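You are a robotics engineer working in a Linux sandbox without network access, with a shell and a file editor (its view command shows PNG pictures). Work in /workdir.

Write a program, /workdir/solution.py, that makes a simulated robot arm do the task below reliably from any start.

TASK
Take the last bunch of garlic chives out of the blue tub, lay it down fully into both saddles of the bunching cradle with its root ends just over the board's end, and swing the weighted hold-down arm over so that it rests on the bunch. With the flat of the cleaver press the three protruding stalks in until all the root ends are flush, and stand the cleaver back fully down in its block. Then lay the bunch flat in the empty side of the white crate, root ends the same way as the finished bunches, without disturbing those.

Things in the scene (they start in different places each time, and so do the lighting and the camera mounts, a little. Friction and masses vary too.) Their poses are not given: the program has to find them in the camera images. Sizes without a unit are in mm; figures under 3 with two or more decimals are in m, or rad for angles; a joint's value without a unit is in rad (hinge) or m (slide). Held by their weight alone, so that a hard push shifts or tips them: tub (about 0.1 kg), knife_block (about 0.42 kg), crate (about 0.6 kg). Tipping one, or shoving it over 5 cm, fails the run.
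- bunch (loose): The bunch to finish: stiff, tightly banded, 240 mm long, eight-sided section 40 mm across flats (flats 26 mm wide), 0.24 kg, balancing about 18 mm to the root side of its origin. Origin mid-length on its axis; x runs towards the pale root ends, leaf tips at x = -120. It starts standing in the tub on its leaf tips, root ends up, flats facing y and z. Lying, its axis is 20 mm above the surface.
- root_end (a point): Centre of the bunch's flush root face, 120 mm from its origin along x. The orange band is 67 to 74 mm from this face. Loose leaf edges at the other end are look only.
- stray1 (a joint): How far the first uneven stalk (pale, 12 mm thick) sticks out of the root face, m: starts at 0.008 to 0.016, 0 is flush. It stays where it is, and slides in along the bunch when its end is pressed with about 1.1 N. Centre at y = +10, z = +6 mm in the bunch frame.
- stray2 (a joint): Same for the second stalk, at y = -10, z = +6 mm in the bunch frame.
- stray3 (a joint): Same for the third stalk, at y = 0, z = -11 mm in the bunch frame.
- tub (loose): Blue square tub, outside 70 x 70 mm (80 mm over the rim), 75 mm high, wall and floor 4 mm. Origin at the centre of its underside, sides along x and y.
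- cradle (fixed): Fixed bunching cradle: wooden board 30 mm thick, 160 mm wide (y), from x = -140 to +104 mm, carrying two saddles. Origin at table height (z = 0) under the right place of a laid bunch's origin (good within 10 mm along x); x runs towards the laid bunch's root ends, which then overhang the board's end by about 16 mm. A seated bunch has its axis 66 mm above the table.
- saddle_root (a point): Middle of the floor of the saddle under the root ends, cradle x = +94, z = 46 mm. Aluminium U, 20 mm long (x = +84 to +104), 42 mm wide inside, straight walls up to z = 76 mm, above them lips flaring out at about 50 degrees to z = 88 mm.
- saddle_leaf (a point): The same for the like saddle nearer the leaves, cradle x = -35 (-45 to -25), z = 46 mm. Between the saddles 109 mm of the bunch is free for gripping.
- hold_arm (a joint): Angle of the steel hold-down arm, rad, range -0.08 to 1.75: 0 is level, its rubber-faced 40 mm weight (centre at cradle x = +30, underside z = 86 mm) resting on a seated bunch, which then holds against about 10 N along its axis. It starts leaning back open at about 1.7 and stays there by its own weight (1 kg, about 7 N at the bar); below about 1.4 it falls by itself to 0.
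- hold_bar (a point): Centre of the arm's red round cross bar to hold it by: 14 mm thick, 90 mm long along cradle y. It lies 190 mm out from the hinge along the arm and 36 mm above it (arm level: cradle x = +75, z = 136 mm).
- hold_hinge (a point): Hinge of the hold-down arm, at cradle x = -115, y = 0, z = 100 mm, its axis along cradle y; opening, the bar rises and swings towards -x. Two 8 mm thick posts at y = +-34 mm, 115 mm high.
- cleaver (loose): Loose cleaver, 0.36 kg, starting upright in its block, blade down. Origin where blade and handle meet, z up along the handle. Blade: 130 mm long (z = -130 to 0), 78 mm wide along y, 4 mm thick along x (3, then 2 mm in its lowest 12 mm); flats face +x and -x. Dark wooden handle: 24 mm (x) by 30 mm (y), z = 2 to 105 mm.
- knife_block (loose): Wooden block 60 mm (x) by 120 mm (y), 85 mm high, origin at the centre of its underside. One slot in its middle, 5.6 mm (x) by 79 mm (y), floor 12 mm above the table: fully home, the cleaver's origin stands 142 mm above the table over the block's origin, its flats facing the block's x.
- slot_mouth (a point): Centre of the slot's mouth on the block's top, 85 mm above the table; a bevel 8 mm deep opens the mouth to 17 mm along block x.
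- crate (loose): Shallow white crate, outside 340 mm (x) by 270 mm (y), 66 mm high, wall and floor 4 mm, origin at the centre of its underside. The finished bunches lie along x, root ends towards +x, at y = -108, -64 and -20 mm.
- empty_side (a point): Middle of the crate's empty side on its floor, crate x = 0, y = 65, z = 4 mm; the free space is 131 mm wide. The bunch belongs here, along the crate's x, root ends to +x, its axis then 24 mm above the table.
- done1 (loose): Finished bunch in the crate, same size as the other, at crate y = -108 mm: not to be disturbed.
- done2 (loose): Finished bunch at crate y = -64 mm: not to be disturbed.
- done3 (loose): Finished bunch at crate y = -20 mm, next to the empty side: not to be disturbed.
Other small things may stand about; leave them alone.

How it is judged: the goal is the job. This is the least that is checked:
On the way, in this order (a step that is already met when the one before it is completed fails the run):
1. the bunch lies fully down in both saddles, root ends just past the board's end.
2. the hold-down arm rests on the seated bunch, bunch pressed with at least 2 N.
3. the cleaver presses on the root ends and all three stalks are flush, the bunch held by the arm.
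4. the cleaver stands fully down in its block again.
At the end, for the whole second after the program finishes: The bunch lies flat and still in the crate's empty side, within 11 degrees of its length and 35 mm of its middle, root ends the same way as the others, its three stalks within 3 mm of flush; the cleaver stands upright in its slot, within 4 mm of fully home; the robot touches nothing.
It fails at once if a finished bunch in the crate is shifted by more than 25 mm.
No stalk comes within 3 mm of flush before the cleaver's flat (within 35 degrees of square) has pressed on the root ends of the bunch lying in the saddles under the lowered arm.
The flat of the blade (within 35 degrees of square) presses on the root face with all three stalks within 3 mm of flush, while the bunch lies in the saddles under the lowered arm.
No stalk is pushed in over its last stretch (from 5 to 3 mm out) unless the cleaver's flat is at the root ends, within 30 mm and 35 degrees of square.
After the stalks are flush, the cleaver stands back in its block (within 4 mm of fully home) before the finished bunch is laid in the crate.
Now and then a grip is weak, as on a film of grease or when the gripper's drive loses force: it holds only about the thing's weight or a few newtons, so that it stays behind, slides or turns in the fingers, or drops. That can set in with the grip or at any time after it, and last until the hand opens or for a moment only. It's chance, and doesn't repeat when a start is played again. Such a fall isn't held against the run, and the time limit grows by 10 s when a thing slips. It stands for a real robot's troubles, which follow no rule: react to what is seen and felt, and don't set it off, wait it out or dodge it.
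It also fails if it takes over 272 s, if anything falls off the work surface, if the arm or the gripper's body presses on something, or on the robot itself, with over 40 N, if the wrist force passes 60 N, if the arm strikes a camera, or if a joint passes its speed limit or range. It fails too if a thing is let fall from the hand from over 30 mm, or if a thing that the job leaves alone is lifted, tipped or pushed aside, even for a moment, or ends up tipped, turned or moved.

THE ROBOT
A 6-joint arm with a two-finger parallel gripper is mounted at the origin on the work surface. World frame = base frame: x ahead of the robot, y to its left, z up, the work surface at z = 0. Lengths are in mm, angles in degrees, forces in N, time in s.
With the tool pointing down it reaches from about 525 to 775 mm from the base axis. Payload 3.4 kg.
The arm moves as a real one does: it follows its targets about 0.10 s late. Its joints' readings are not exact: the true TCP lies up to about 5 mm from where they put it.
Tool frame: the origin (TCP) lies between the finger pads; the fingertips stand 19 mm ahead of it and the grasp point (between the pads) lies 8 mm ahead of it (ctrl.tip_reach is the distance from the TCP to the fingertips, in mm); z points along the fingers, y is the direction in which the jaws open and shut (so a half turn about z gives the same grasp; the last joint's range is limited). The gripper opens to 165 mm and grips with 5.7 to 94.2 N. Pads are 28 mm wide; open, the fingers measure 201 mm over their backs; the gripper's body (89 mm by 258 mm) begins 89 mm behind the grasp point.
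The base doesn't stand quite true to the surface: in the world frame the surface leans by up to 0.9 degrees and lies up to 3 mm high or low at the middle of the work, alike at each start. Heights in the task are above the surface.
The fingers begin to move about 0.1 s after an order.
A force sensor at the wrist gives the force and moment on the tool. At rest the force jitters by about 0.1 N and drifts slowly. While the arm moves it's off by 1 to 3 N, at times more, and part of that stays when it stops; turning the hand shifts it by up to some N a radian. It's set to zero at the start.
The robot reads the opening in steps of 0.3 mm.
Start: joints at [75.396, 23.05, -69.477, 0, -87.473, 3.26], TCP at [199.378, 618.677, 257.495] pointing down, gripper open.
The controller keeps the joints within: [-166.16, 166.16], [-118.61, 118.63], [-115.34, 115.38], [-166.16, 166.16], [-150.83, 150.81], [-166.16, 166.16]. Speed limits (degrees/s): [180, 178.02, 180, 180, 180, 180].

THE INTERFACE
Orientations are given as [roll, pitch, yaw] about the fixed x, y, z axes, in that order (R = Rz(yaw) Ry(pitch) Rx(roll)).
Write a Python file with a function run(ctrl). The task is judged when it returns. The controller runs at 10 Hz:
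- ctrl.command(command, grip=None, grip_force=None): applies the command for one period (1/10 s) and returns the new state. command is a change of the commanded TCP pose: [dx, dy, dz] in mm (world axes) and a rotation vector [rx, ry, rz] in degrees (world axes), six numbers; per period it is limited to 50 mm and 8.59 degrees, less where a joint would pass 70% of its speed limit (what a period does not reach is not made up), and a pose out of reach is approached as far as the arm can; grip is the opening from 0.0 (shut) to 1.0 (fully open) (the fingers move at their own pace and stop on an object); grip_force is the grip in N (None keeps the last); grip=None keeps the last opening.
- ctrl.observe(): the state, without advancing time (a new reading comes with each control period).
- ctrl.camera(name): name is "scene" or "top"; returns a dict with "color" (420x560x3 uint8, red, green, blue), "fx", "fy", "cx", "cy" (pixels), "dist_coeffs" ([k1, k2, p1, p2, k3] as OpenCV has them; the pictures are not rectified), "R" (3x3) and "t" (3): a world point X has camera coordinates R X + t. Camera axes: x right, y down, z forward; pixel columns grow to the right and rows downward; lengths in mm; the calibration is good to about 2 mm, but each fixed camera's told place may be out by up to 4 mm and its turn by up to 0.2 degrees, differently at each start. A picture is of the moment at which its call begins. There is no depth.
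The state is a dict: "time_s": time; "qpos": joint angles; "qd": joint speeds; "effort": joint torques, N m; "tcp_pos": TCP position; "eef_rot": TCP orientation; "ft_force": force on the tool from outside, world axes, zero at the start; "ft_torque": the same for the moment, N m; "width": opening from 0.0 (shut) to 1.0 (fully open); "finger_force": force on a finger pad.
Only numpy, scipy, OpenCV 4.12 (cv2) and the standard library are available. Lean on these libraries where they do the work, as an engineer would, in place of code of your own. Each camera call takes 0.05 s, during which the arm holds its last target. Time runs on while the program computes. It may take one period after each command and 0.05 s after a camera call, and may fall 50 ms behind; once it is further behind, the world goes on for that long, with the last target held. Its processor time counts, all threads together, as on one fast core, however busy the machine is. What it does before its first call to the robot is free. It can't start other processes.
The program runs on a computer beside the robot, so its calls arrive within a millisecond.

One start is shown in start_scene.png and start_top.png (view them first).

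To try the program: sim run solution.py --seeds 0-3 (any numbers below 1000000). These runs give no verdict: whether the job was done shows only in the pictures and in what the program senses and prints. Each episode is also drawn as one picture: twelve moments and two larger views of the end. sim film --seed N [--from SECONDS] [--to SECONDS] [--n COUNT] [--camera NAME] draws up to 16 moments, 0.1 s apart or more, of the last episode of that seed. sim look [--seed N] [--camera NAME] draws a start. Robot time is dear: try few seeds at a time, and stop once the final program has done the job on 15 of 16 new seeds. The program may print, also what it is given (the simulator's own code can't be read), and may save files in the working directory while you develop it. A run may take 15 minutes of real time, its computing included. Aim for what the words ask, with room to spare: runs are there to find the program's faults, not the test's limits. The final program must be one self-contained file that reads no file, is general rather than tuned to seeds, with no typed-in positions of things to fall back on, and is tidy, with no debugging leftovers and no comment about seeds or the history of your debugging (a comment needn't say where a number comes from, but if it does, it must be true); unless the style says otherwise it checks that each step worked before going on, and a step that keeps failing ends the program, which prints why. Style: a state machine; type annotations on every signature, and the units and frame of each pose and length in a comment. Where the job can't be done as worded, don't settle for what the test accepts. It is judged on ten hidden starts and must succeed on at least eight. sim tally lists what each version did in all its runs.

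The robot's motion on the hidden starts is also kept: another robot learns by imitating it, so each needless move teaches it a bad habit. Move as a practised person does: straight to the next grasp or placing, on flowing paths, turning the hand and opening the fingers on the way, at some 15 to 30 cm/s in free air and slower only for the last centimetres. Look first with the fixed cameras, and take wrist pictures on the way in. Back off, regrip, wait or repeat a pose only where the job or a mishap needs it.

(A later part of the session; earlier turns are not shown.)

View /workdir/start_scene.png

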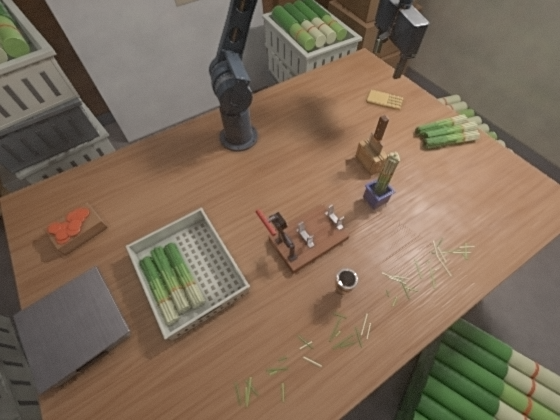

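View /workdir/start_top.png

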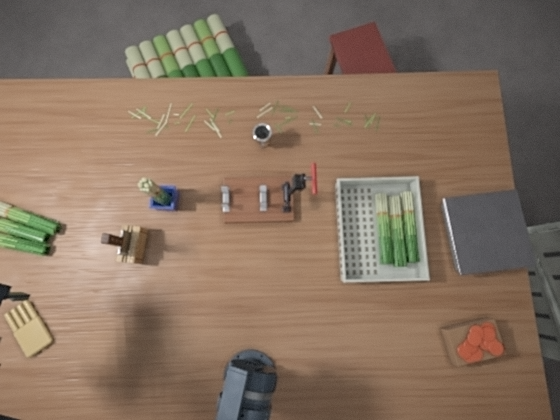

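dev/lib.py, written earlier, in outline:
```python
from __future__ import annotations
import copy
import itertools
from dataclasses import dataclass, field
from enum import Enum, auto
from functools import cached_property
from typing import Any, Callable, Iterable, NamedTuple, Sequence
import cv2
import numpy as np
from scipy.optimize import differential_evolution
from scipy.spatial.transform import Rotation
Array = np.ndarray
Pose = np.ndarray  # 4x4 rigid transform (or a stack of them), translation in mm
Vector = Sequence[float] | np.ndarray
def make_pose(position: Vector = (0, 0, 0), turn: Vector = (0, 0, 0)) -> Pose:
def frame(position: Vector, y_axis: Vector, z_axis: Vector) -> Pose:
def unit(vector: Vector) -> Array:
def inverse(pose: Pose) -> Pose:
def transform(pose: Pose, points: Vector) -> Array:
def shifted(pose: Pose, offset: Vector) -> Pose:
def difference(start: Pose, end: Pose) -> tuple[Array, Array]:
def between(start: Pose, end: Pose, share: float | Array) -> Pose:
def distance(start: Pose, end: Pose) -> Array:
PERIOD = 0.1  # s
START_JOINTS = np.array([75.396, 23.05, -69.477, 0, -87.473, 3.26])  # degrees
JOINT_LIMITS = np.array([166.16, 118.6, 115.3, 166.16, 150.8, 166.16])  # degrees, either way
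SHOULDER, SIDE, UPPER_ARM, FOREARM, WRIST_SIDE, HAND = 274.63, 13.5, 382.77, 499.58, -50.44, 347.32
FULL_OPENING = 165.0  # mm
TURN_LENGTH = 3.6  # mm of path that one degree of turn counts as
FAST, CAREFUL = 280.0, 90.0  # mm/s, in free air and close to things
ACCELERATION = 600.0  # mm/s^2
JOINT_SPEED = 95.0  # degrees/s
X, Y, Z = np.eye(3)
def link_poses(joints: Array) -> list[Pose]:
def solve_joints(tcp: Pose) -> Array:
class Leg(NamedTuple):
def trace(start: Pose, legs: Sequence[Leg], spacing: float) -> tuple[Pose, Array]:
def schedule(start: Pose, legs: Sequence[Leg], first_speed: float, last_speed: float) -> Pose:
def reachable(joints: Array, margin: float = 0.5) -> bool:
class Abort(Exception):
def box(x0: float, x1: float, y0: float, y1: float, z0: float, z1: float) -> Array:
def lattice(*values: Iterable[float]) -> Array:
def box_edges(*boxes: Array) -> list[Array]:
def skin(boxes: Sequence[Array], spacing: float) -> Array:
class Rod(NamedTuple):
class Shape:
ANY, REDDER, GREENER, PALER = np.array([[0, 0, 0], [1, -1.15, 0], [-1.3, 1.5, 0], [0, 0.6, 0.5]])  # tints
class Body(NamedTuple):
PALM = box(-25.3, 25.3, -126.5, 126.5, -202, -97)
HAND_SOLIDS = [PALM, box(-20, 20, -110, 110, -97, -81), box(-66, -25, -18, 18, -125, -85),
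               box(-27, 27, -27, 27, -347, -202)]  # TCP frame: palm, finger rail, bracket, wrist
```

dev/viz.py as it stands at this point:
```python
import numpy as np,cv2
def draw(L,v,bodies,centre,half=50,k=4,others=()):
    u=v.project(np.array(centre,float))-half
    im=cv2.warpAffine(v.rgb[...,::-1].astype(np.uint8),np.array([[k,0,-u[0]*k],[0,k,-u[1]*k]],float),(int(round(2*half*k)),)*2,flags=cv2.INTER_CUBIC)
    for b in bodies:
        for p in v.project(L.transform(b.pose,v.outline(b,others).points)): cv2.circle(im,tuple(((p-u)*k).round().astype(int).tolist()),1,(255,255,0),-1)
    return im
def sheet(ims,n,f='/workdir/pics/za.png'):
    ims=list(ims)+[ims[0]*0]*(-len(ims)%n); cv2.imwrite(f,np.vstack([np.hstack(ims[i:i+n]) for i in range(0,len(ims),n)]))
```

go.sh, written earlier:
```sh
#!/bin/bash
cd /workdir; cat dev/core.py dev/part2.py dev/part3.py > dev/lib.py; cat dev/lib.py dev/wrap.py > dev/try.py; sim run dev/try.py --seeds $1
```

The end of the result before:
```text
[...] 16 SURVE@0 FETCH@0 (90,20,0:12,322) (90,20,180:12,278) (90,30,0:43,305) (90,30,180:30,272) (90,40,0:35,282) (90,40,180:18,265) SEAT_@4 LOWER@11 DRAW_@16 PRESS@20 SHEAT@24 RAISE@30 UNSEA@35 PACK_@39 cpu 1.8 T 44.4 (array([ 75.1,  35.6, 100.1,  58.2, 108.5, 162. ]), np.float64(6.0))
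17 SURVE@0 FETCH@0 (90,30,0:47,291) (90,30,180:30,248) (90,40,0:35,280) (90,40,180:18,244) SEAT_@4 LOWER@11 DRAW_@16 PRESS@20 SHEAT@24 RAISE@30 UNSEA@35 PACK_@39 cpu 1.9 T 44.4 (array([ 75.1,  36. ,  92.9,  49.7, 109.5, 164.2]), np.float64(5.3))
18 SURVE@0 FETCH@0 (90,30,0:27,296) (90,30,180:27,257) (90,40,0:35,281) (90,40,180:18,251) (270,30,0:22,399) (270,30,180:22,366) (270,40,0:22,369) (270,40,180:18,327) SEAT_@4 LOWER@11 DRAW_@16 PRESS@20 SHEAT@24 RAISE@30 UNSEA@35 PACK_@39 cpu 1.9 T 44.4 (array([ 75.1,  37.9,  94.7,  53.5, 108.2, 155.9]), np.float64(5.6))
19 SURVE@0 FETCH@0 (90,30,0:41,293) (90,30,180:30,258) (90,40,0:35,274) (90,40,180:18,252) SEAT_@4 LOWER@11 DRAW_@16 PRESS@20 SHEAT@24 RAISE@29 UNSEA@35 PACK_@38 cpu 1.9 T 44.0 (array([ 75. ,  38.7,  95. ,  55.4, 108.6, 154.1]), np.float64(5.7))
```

```bash
cd /workdir; dev/go.sh 1
```

```text
seed 1: ran (11.04 s, 1.74 s of it while the program computed)
  peaks (forces smoothed over 0.04 s; joint_speed as a share of its limit): {'wrist_N': 9.91, 'joint_speed': 0.32}
  printed:
      0.0 == SURVEY
      0.0 == FETCH_BUNCH
      6.0 close 39.8 45.0 [-1.  -0.7  0.3]
      6.6 == SEAT_BUNCH
      9.7 seat 8.2 [25.6  1.1 89.9]
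    Stopped in SEAT_BUNCH: not seated
    log 68751
seed 1 drawn, picture: /workdir/pics/film_26_1.png
1 run
```

```bash
cd /workdir; cat > dev/show.py <<'E'
import sys,pickle,glob,os; sys.path.insert(0,'dev')
import lib as L; from lib import *; from viz import *
np.set_printoptions(precision=1,suppress=True,linewidth=200,formatter={'float':'{:6.1f}'.format})
def last(key=''):
    return pickle.load(open(max(glob.glob('/workdir/data/run_%s*.pkl'%key),key=os.path.getmtime),'rb'))
if __name__=='__main__':
    log=last(sys.argv[1].strip('-')); t0,t1=map(float,sys.argv[2:4]); ims=[]; G=link_poses(START_JOINTS)[-1][:3,3]
    for e in log:
        if e[0]=='msg' and t0<=e[1]<=t1: print('    ',e[2])
        if e[0]=='cmd':
            G=G+e[1][:3]; s=e[3]
            if t0<=s['time_s']<=t1: print('%5.2f'%s['time_s'],e[1][:3],s['tcp_pos'],s['tcp_pos']-G,'F',s['ft_force'],'T*100',s['ft_torque']*100,'w %.1f ff %.0f'%(s['width']*165,s['finger_force']))
        if e[0]=='cam' and t0<=e[2]['time_s']<=t1:
            ims.append(draw(L,View(e[3]),[],e[2]['tcp_pos'],66.67,4))
    if ims: sheet(ims,min(4,len(ims)))
E
python3 dev/show.py - 1 12
```

View /workdir/pics/za.png

```text
 1.94 [   1.9   -1.9    1.2] [ 199.2  618.3  256.5] [  -2.1    1.5   -2.2] F [   0.3    0.2    0.0] T*100 [   0.2    0.3   -0.7] w 165.0 ff 0
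 2.04 [   5.0   -5.0    3.2] [ 201.0  617.7  256.5] [  -5.3    5.9   -5.4] F [  -0.7    0.4   -0.7] T*100 [   0.4    4.0   -0.4] w 148.8 ff 0
 2.14 [   8.6   -8.7    5.4] [ 205.7  613.2  259.9] [  -9.2   10.1   -7.4] F [  -0.7    1.8   -0.9] T*100 [   3.5    6.6   -0.3] w 123.8 ff 0
 2.24 [  12.2  -12.2    7.3] [ 215.1  605.1  266.8] [ -12.0   14.2   -7.7] F [   0.9    1.5   -0.8] T*100 [   5.4    1.7   -0.5] w 97.7 ff 0
 2.34 [  15.7  -15.7    9.0] [ 227.5  593.0  274.5] [ -15.3   17.8   -9.0] F [  -0.2    1.5   -0.1] T*100 [   2.7   -2.1   -1.7] w 82.4 ff 0
 2.44 [  16.9  -16.9    9.2] [ 243.2  577.6  283.3] [ -16.5   19.3   -9.4] F [  -0.2   -0.1   -0.4] T*100 [  -1.4   -9.3   -1.2] w 80.2 ff 0
 2.54 [  17.0  -17.0    8.7] [ 260.5  560.7  292.6] [ -16.2   19.4   -8.8] F [   0.6    0.9   -0.4] T*100 [  -5.6  -14.8   -1.7] w 80.2 ff 0
 2.64 [  17.1  -17.1    8.2] [ 277.9  543.5  301.4] [ -15.9   19.4   -8.1] F [   1.7    0.6   -0.3] T*100 [  -9.3  -19.7   -2.0] w 79.9 ff 0
 2.74 [  17.2  -17.2    7.7] [ 295.1  526.3  309.7] [ -15.8   19.3   -7.6] F [   0.8   -0.2    0.6] T*100 [ -12.3  -23.5   -2.0] w 79.9 ff 0
 2.84 [  17.2  -17.2    7.2] [ 312.4  509.1  317.4] [ -15.7   19.3   -7.1] F [   1.9   -0.0   -1.3] T*100 [ -16.3  -26.6   -2.6] w 79.9 ff 0
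 2.94 [  17.3  -17.3    6.6] [ 329.8  491.8  324.6] [ -15.7   19.3   -6.5] F [   0.8   -0.2   -1.0] T*100 [ -21.3  -29.5   -2.8] w 79.9 ff 0
 3.04 [  17.4  -17.3    5.9] [ 347.3  474.4  331.1] [ -15.6   19.2   -5.9] F [   1.3   -0.6   -2.4] T*100 [ -26.3  -31.5   -3.4] w 79.9 ff 0
 3.14 [  17.4  -17.4    5.2] [ 364.7  456.9  337.0] [ -15.5   19.1   -5.2] F [   1.5    0.1   -1.8] T*100 [ -31.4  -33.9   -3.4] w 79.9 ff 0
 3.24 [  17.5  -17.4    4.3] [ 382.2  439.4  342.1] [ -15.4   19.1   -4.4] F [   1.8    0.9   -3.6] T*100 [ -38.0  -34.2   -3.8] w 79.9 ff 0
 3.34 [  17.5  -17.4    3.4] [ 399.8  421.8  346.4] [ -15.4   19.0   -3.5] F [   0.9   -0.1   -3.3] T*100 [ -43.1  -35.4   -3.4] w 79.9 ff 0
 3.44 [  17.4  -17.4    2.4] [ 417.3  404.3  349.7] [ -15.3   18.8   -2.6] F [   2.3   -0.3   -1.3] T*100 [ -49.1  -36.3   -4.0] w 79.9 ff 0
 3.54 [  17.4  -17.4    1.0] [ 434.3  386.4  352.1] [ -15.7   18.4   -1.2] F [   0.5   -0.2   -3.9] T*100 [ -55.1  -35.2   -4.3] w 79.9 ff 0
 3.64 [  17.4  -17.3   -0.5] [ 450.2  368.1  353.1] [ -17.2   17.3    0.3] F [   2.8   -0.2   -4.7] T*100 [ -60.4  -35.1   -4.7] w 79.9 ff 0
 3.74 [  17.2  -17.1   -2.1] [ 466.1  350.2  353.0] [ -18.5   16.6    2.3] F [   2.8    0.1   -3.4] T*100 [ -66.6  -31.4   -3.1] w 79.9 ff 0
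 3.84 [  16.9  -16.9   -4.5] [ 483.3  333.2  351.9] [ -18.3   16.4    5.6] F [   1.7    0.5   -3.9] T*100 [ -73.3  -29.1   -3.9] w 79.9 ff 0
 3.94 [  16.5  -16.4   -7.1] [ 500.0  316.4  349.4] [ -18.1   16.1   10.2] F [   0.6   -0.7   -5.9] T*100 [ -77.4  -25.5   -5.1] w 79.9 ff 0
 4.04 [  15.8  -15.7   -9.8] [ 516.3  300.1  344.6] [ -17.6   15.5   15.3] F [   1.7    0.5   -3.1] T*100 [ -80.9  -19.8   -3.8] w 79.9 ff 0
 4.14 [  14.5  -14.4  -14.0] [ 532.1  284.6  335.2] [ -16.3   14.4   19.9] F [   2.3    0.2   -2.5] T*100 [ -85.9  -17.5   -3.7] w 79.9 ff 0
 4.24 [  12.7  -12.5  -18.0] [ 546.7  270.3  321.4] [ -14.4   12.7   24.0] F [   1.8   -0.9   -3.7] T*100 [ -90.2  -13.5   -4.2] w 79.9 ff 0
 4.34 [  10.3  -10.2  -21.5] [ 559.5  257.9  303.4] [ -11.9   10.5   27.6] F [   2.2   -1.1   -2.5] T*100 [ -94.1  -10.1   -3.8] w 79.9 ff 0
 4.44 [   7.4   -7.2  -24.5] [ 570.0  247.9  282.0] [  -8.8    7.6   30.6] F [   1.5   -1.3   -2.6] T*100 [ -96.9   -6.6   -4.8] w 79.9 ff 0
 4.54 [   4.1   -3.9  -23.9] [ 577.4  240.7  257.9] [  -5.5    4.4   30.4] F [   2.6   -1.0   -2.8] T*100 [-101.9   -4.9   -6.1] w 79.9 ff 0
 4.64 [   2.7   -2.5  -18.6] [ 581.7  236.5  234.3] [  -3.9    2.7   25.5] F [   2.7   -1.1   -4.1] T*100 [-105.0   -2.7   -4.0] w 79.9 ff 0
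 4.74 [   1.9   -1.8  -13.1] [ 584.2  234.1  215.3] [  -3.2    2.0   19.5] F [   2.2   -0.6   -4.4] T*100 [-105.5   -1.1   -3.7] w 79.9 ff 0
 4.84 [   1.1   -1.0   -7.6] [ 586.5  232.5  201.8] [  -2.0    1.5   13.6] F [   1.8   -0.3   -4.1] T*100 [-102.8   -1.2   -3.9] w 79.9 ff 0
     fix top [588.5 141.2 279.6] [-3.1  1.2] 2.7 73
     fix scene [589.1 140.5 274.3] [ 1.8 -0.1] 1.7 56
       corrected [592.4 284.1] [-4.1 -3.5]
       corrected [589.7 284.7] [-3.7 -3.7]
 5.04 [  -0.1    4.7   -4.7] [ 588.5  231.5  189.6] [   0.1   -4.3    6.1] F [   0.9   -0.6   -3.1] T*100 [ -98.4    2.1   -1.7] w 79.9 ff 0
 5.14 [  -0.1    7.9   -7.8] [ 590.6  232.6  185.1] [   2.3  -11.1    9.4] F [   1.8   -1.9   -2.7] T*100 [-101.5    0.2   -5.3] w 79.9 ff 0
 5.24 [  -0.1    9.3   -9.2] [ 590.7  239.7  176.7] [   2.5  -13.2   10.2] F [   1.6   -0.4   -4.1] T*100 [ -99.7    1.5   -3.2] w 79.9 ff 0
 5.34 [  -0.1    9.3   -9.2] [ 589.6  250.4  166.7] [   1.6  -11.8    9.3] F [   0.8   -1.2   -3.8] T*100 [ -99.3    1.5   -3.1] w 79.9 ff 0
 5.44 [  -0.1    8.0   -7.9] [ 588.5  261.1  157.0] [   0.6   -9.1    7.5] F [   1.6   -0.4   -4.2] T*100 [ -99.3    1.2   -3.1] w 79.9 ff 0
 5.54 [  -0.1    4.5   -4.5] [ 587.8  269.7  149.2] [  -0.1   -5.0    4.2] F [   2.0   -0.2   -3.7] T*100 [ -98.5    2.2   -2.8] w 79.9 ff 0
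 5.64 [  -0.0    2.0   -2.0] [ 587.4  274.7  144.6] [  -0.5   -2.0    1.6] F [   1.6   -0.1   -4.3] T*100 [ -99.5    1.5   -2.5] w 79.9 ff 0
 5.74 [   0.0    0.0    0.0] [ 587.5  276.8  142.9] [  -0.4    0.1   -0.1] F [   1.2   -0.2   -3.9] T*100 [ -99.1    1.4   -3.5] w 79.9 ff 0
 5.84 [   0.0    0.0    0.0] [ 587.6  277.0  142.8] [  -0.2    0.2   -0.2] F [   1.5   -0.7   -3.7] T*100 [ -99.8    1.9   -3.1] w 63.7 ff 0
 5.94 [   0.0    0.0    0.0] [ 587.8  277.0  142.9] [  -0.1    0.2   -0.1] F [  -7.3   -4.8   -0.3] T*100 [-105.8   34.6  102.8] w 39.8 ff 47
 6.04 [  -0.3   -0.0   -0.0] [ 587.9  277.0  142.9] [   0.3    0.3   -0.2] F [   0.7   -0.9   -4.0] T*100 [-103.4   22.3    6.5] w 39.8 ff 45
     close 39.8 45.0 [-1.  -0.7  0.3]
 6.14 [  -0.0    0.0    3.0] [ 587.9  277.1  142.9] [   0.3    0.3   -3.2] F [   0.6   -0.5   -4.0] T*100 [-100.4   20.6    5.6] w 39.8 ff 45
 6.24 [  -0.1    0.0    6.9] [ 587.9  277.0  142.9] [   0.4    0.2  -10.1] F [   1.6   -0.4   -6.8] T*100 [-151.1   -4.7   -8.0] w 39.8 ff 45
 6.34 [  -0.1    0.0   12.2] [ 587.7  277.3  147.2] [   0.3    0.5  -18.0] F [   1.6   -0.7   -8.7] T*100 [-167.5   -8.0  -12.8] w 39.8 ff 45
 6.44 [  -0.2    0.1   17.0] [ 584.7  277.5  159.5] [  -2.5    0.6  -22.6] F [   1.2   -0.3   -8.4] T*100 [-166.1    4.6    3.8] w 39.8 ff 45
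 6.54 [  -0.2    0.1   17.5] [ 585.6  276.8  178.7] [  -1.4   -0.1  -21.0] F [   1.2   -0.0   -7.2] T*100 [-156.7   -0.9   -3.2] w 39.8 ff 45
 6.64 [  -0.1    0.0   13.4] [ 587.0  276.8  199.0] [   0.2   -0.2  -14.1] F [   1.1   -0.9   -5.9] T*100 [-143.5   -2.1   -4.8] w 39.8 ff 45
     fix top [588.3 185.  276.3] [-3.1  1.4] 2.5 72
     fix scene [588.5 185.3 284.5] [ 1.9 -0.1] 1.7 52
     == SEAT_BUNCH
 6.84 [  -0.1    0.1   14.2] [ 587.1  277.2  216.4] [   0.4    0.2  -10.8] F [   1.5   -0.2   -9.2] T*100 [-167.2   -2.4   -6.9] w 39.8 ff 45
 6.94 [  -0.1   -0.1   11.4] [ 585.8  277.0  225.5] [  -0.9    0.1  -13.1] F [   0.7   -0.2   -7.2] T*100 [-158.4    2.3   -0.2] w 39.8 ff 45
 7.04 [  -0.1   -2.8    3.6] [ 586.4  276.5  237.6] [  -0.1    2.4   -4.7] F [   1.6    0.0   -6.0] T*100 [-139.2   -0.2   -4.0] w 39.8 ff 45
 7.14 [  -0.1   -5.9   -1.5] [ 586.4  273.2  243.2] [  -0.0    5.0    2.5] F [   1.3    0.3   -6.8] T*100 [-148.6   -4.0   -4.8] w 39.8 ff 45
 7.24 [  -0.1   -8.8   -2.4] [ 586.3  267.3  246.4] [  -0.1    7.8    8.1] F [   1.1   -0.7   -6.5] T*100 [-134.9   -5.3   -2.7] w 39.8 ff 45
 7.34 [  -0.1  -11.6   -3.3] [ 586.1  258.4  245.0] [  -0.1   10.6    9.9] F [   0.5   -0.5   -6.1] T*100 [-130.9  -11.5   -3.3] w 39.8 ff 45
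 7.44 [  -0.1  -13.5   -4.0] [ 585.9  246.9  241.6] [  -0.2   12.6   10.6] F [   1.6    0.3   -5.1] T*100 [-120.8  -19.9   -4.0] w 39.8 ff 45
 7.54 [  -0.1  -13.6   -4.3] [ 586.1  233.7  237.7] [   0.2   13.0   10.9] F [   1.0   -0.2   -5.2] T*100 [-104.7  -28.3   -4.2] w 39.8 ff 45
 7.64 [  -0.1  -13.7   -4.6] [ 586.4  220.3  233.4] [   0.5   13.3   11.2] F [   1.1    0.0   -5.0] T*100 [ -86.2  -34.6   -4.7] w 39.8 ff 45
 7.74 [  -0.1  -13.7   -4.8] [ 586.5  206.7  228.8] [   0.8   13.4   11.5] F [   1.6   -0.4   -3.2] T*100 [ -65.9  -38.7   -4.0] w 39.8 ff 45
 7.84 [  -0.1  -13.7   -5.1] [ 586.5  193.0  224.0] [   1.0   13.5   11.7] F [   1.4    1.9   -3.7] T*100 [ -44.7  -41.8   -3.6] w 39.8 ff 45
 7.94 [  -0.1  -13.8   -5.5] [ 586.6  179.5  218.9] [   1.2   13.7   12.1] F [   2.9    1.0   -2.8] T*100 [ -22.8  -42.7   -4.2] w 39.8 ff 45
 8.04 [  -0.1  -13.7   -5.9] [ 588.1  166.4  214.9] [   2.8   14.4   14.0] F [   1.8    2.2   -4.3] T*100 [   0.7  -46.1   -2.8] w 39.8 ff 45
 8.14 [  -0.1  -13.7   -6.5] [ 588.3  153.0  212.0] [   3.1   14.6   17.5] F [   3.0    2.4   -2.4] T*100 [  22.7  -45.5   -2.0] w 39.8 ff 45
 8.24 [  -0.1  -13.6   -7.0] [ 586.7  139.0  204.6] [   1.6   14.3   17.2] F [   1.8    3.1   -3.1] T*100 [  40.9  -32.6   -0.8] w 39.8 ff 45
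 8.34 [  -0.1  -13.5   -8.1] [ 586.4  125.5  193.6] [   1.4   14.3   14.3] F [   1.9    2.5   -3.4] T*100 [  64.7  -28.2   -0.8] w 39.8 ff 45
 8.44 [  -0.1  -13.2   -9.3] [ 586.1  112.1  184.1] [   1.2   14.0   14.0] F [   1.7    3.8   -2.9] T*100 [  83.4  -18.0   -0.3] w 39.8 ff 45
 8.54 [  -0.0  -11.1  -10.3] [ 586.2   99.4  174.9] [   1.3   12.4   15.3] F [   1.3    4.9   -2.9] T*100 [  96.5   -7.9    0.3] w 39.8 ff 45
 8.64 [   0.0   -7.7  -10.3] [ 585.9   88.8  164.8] [   1.0    9.5   15.4] F [   0.7    4.6   -2.2] T*100 [ 109.2    3.8   -0.1] w 39.8 ff 45
 8.74 [   0.0   -3.9   -9.9] [ 585.5   81.3  154.4] [   0.5    5.9   14.9] F [   1.0    4.2   -2.8] T*100 [ 117.4   11.9   -0.9] w 39.8 ff 45
 8.84 [   0.0   -1.9   -5.7] [ 585.5   77.2  146.1] [   0.6    3.7   12.3] F [   1.0    4.4   -2.1] T*100 [ 124.8   17.2   -1.2] w 39.8 ff 45
     fix top [575.7 152.7 238.8] [-4.1  1.1] 2.5 93
     fix scene [575.2 152.1 235.4] [ 1.1 -0. ] 1.9 109
       corrected [592.2  23. ] [ 1.1 -1.7]
 9.04 [   0.2   -1.8   -5.9] [ 586.5   74.7  138.8] [   1.3    3.0   11.0] F [   1.2    5.1   -0.9] T*100 [ 119.0   16.3    1.0] w 39.8 ff 45
 9.14 [   0.3   -2.4   -8.0] [ 586.9   74.5  132.6] [   1.5    5.2   12.8] F [   1.2    5.6   -0.7] T*100 [ 121.0   15.4    3.5] w 39.8 ff 45
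 9.24 [   0.3   -2.4   -7.9] [ 586.0   73.7  122.6] [   0.4    6.9   10.6] F [   1.2    6.3   -1.6] T*100 [ 135.1   20.2    1.4] w 39.8 ff 45
 9.34 [   0.2   -1.6   -5.2] [ 585.4   70.7  113.1] [  -0.5    5.5    6.3] F [   0.7    4.9   -2.4] T*100 [ 131.3   18.7    1.1] w 39.8 ff 45
 9.44 [   0.0   -0.0   -3.0] [ 585.3   67.7  106.9] [  -0.6    2.4    3.2] F [   0.9    5.0   -2.0] T*100 [ 127.2   18.2    1.0] w 39.8 ff 45
 9.54 [   0.0   -0.0   -3.0] [ 585.6   66.3  103.6] [  -0.3    1.1    2.8] F [   1.1    5.4   -1.8] T*100 [ 126.1   17.4    2.7] w 39.8 ff 45
 9.64 [   0.0   -0.0   -3.0] [ 585.7   65.7  101.0] [  -0.2    0.5    3.2] F [  -1.6    5.2    1.0] T*100 [  62.4   51.1  -58.1] w 39.8 ff 45
 9.74 [   0.0   -0.0   -3.0] [ 584.9   64.7   98.6] [  -1.0   -0.5    3.8] F [  -4.9    5.4    6.1] T*100 [ -30.9   97.3 -144.7] w 39.8 ff 45
     seat 8.2 [25.6  1.1 89.9]
```

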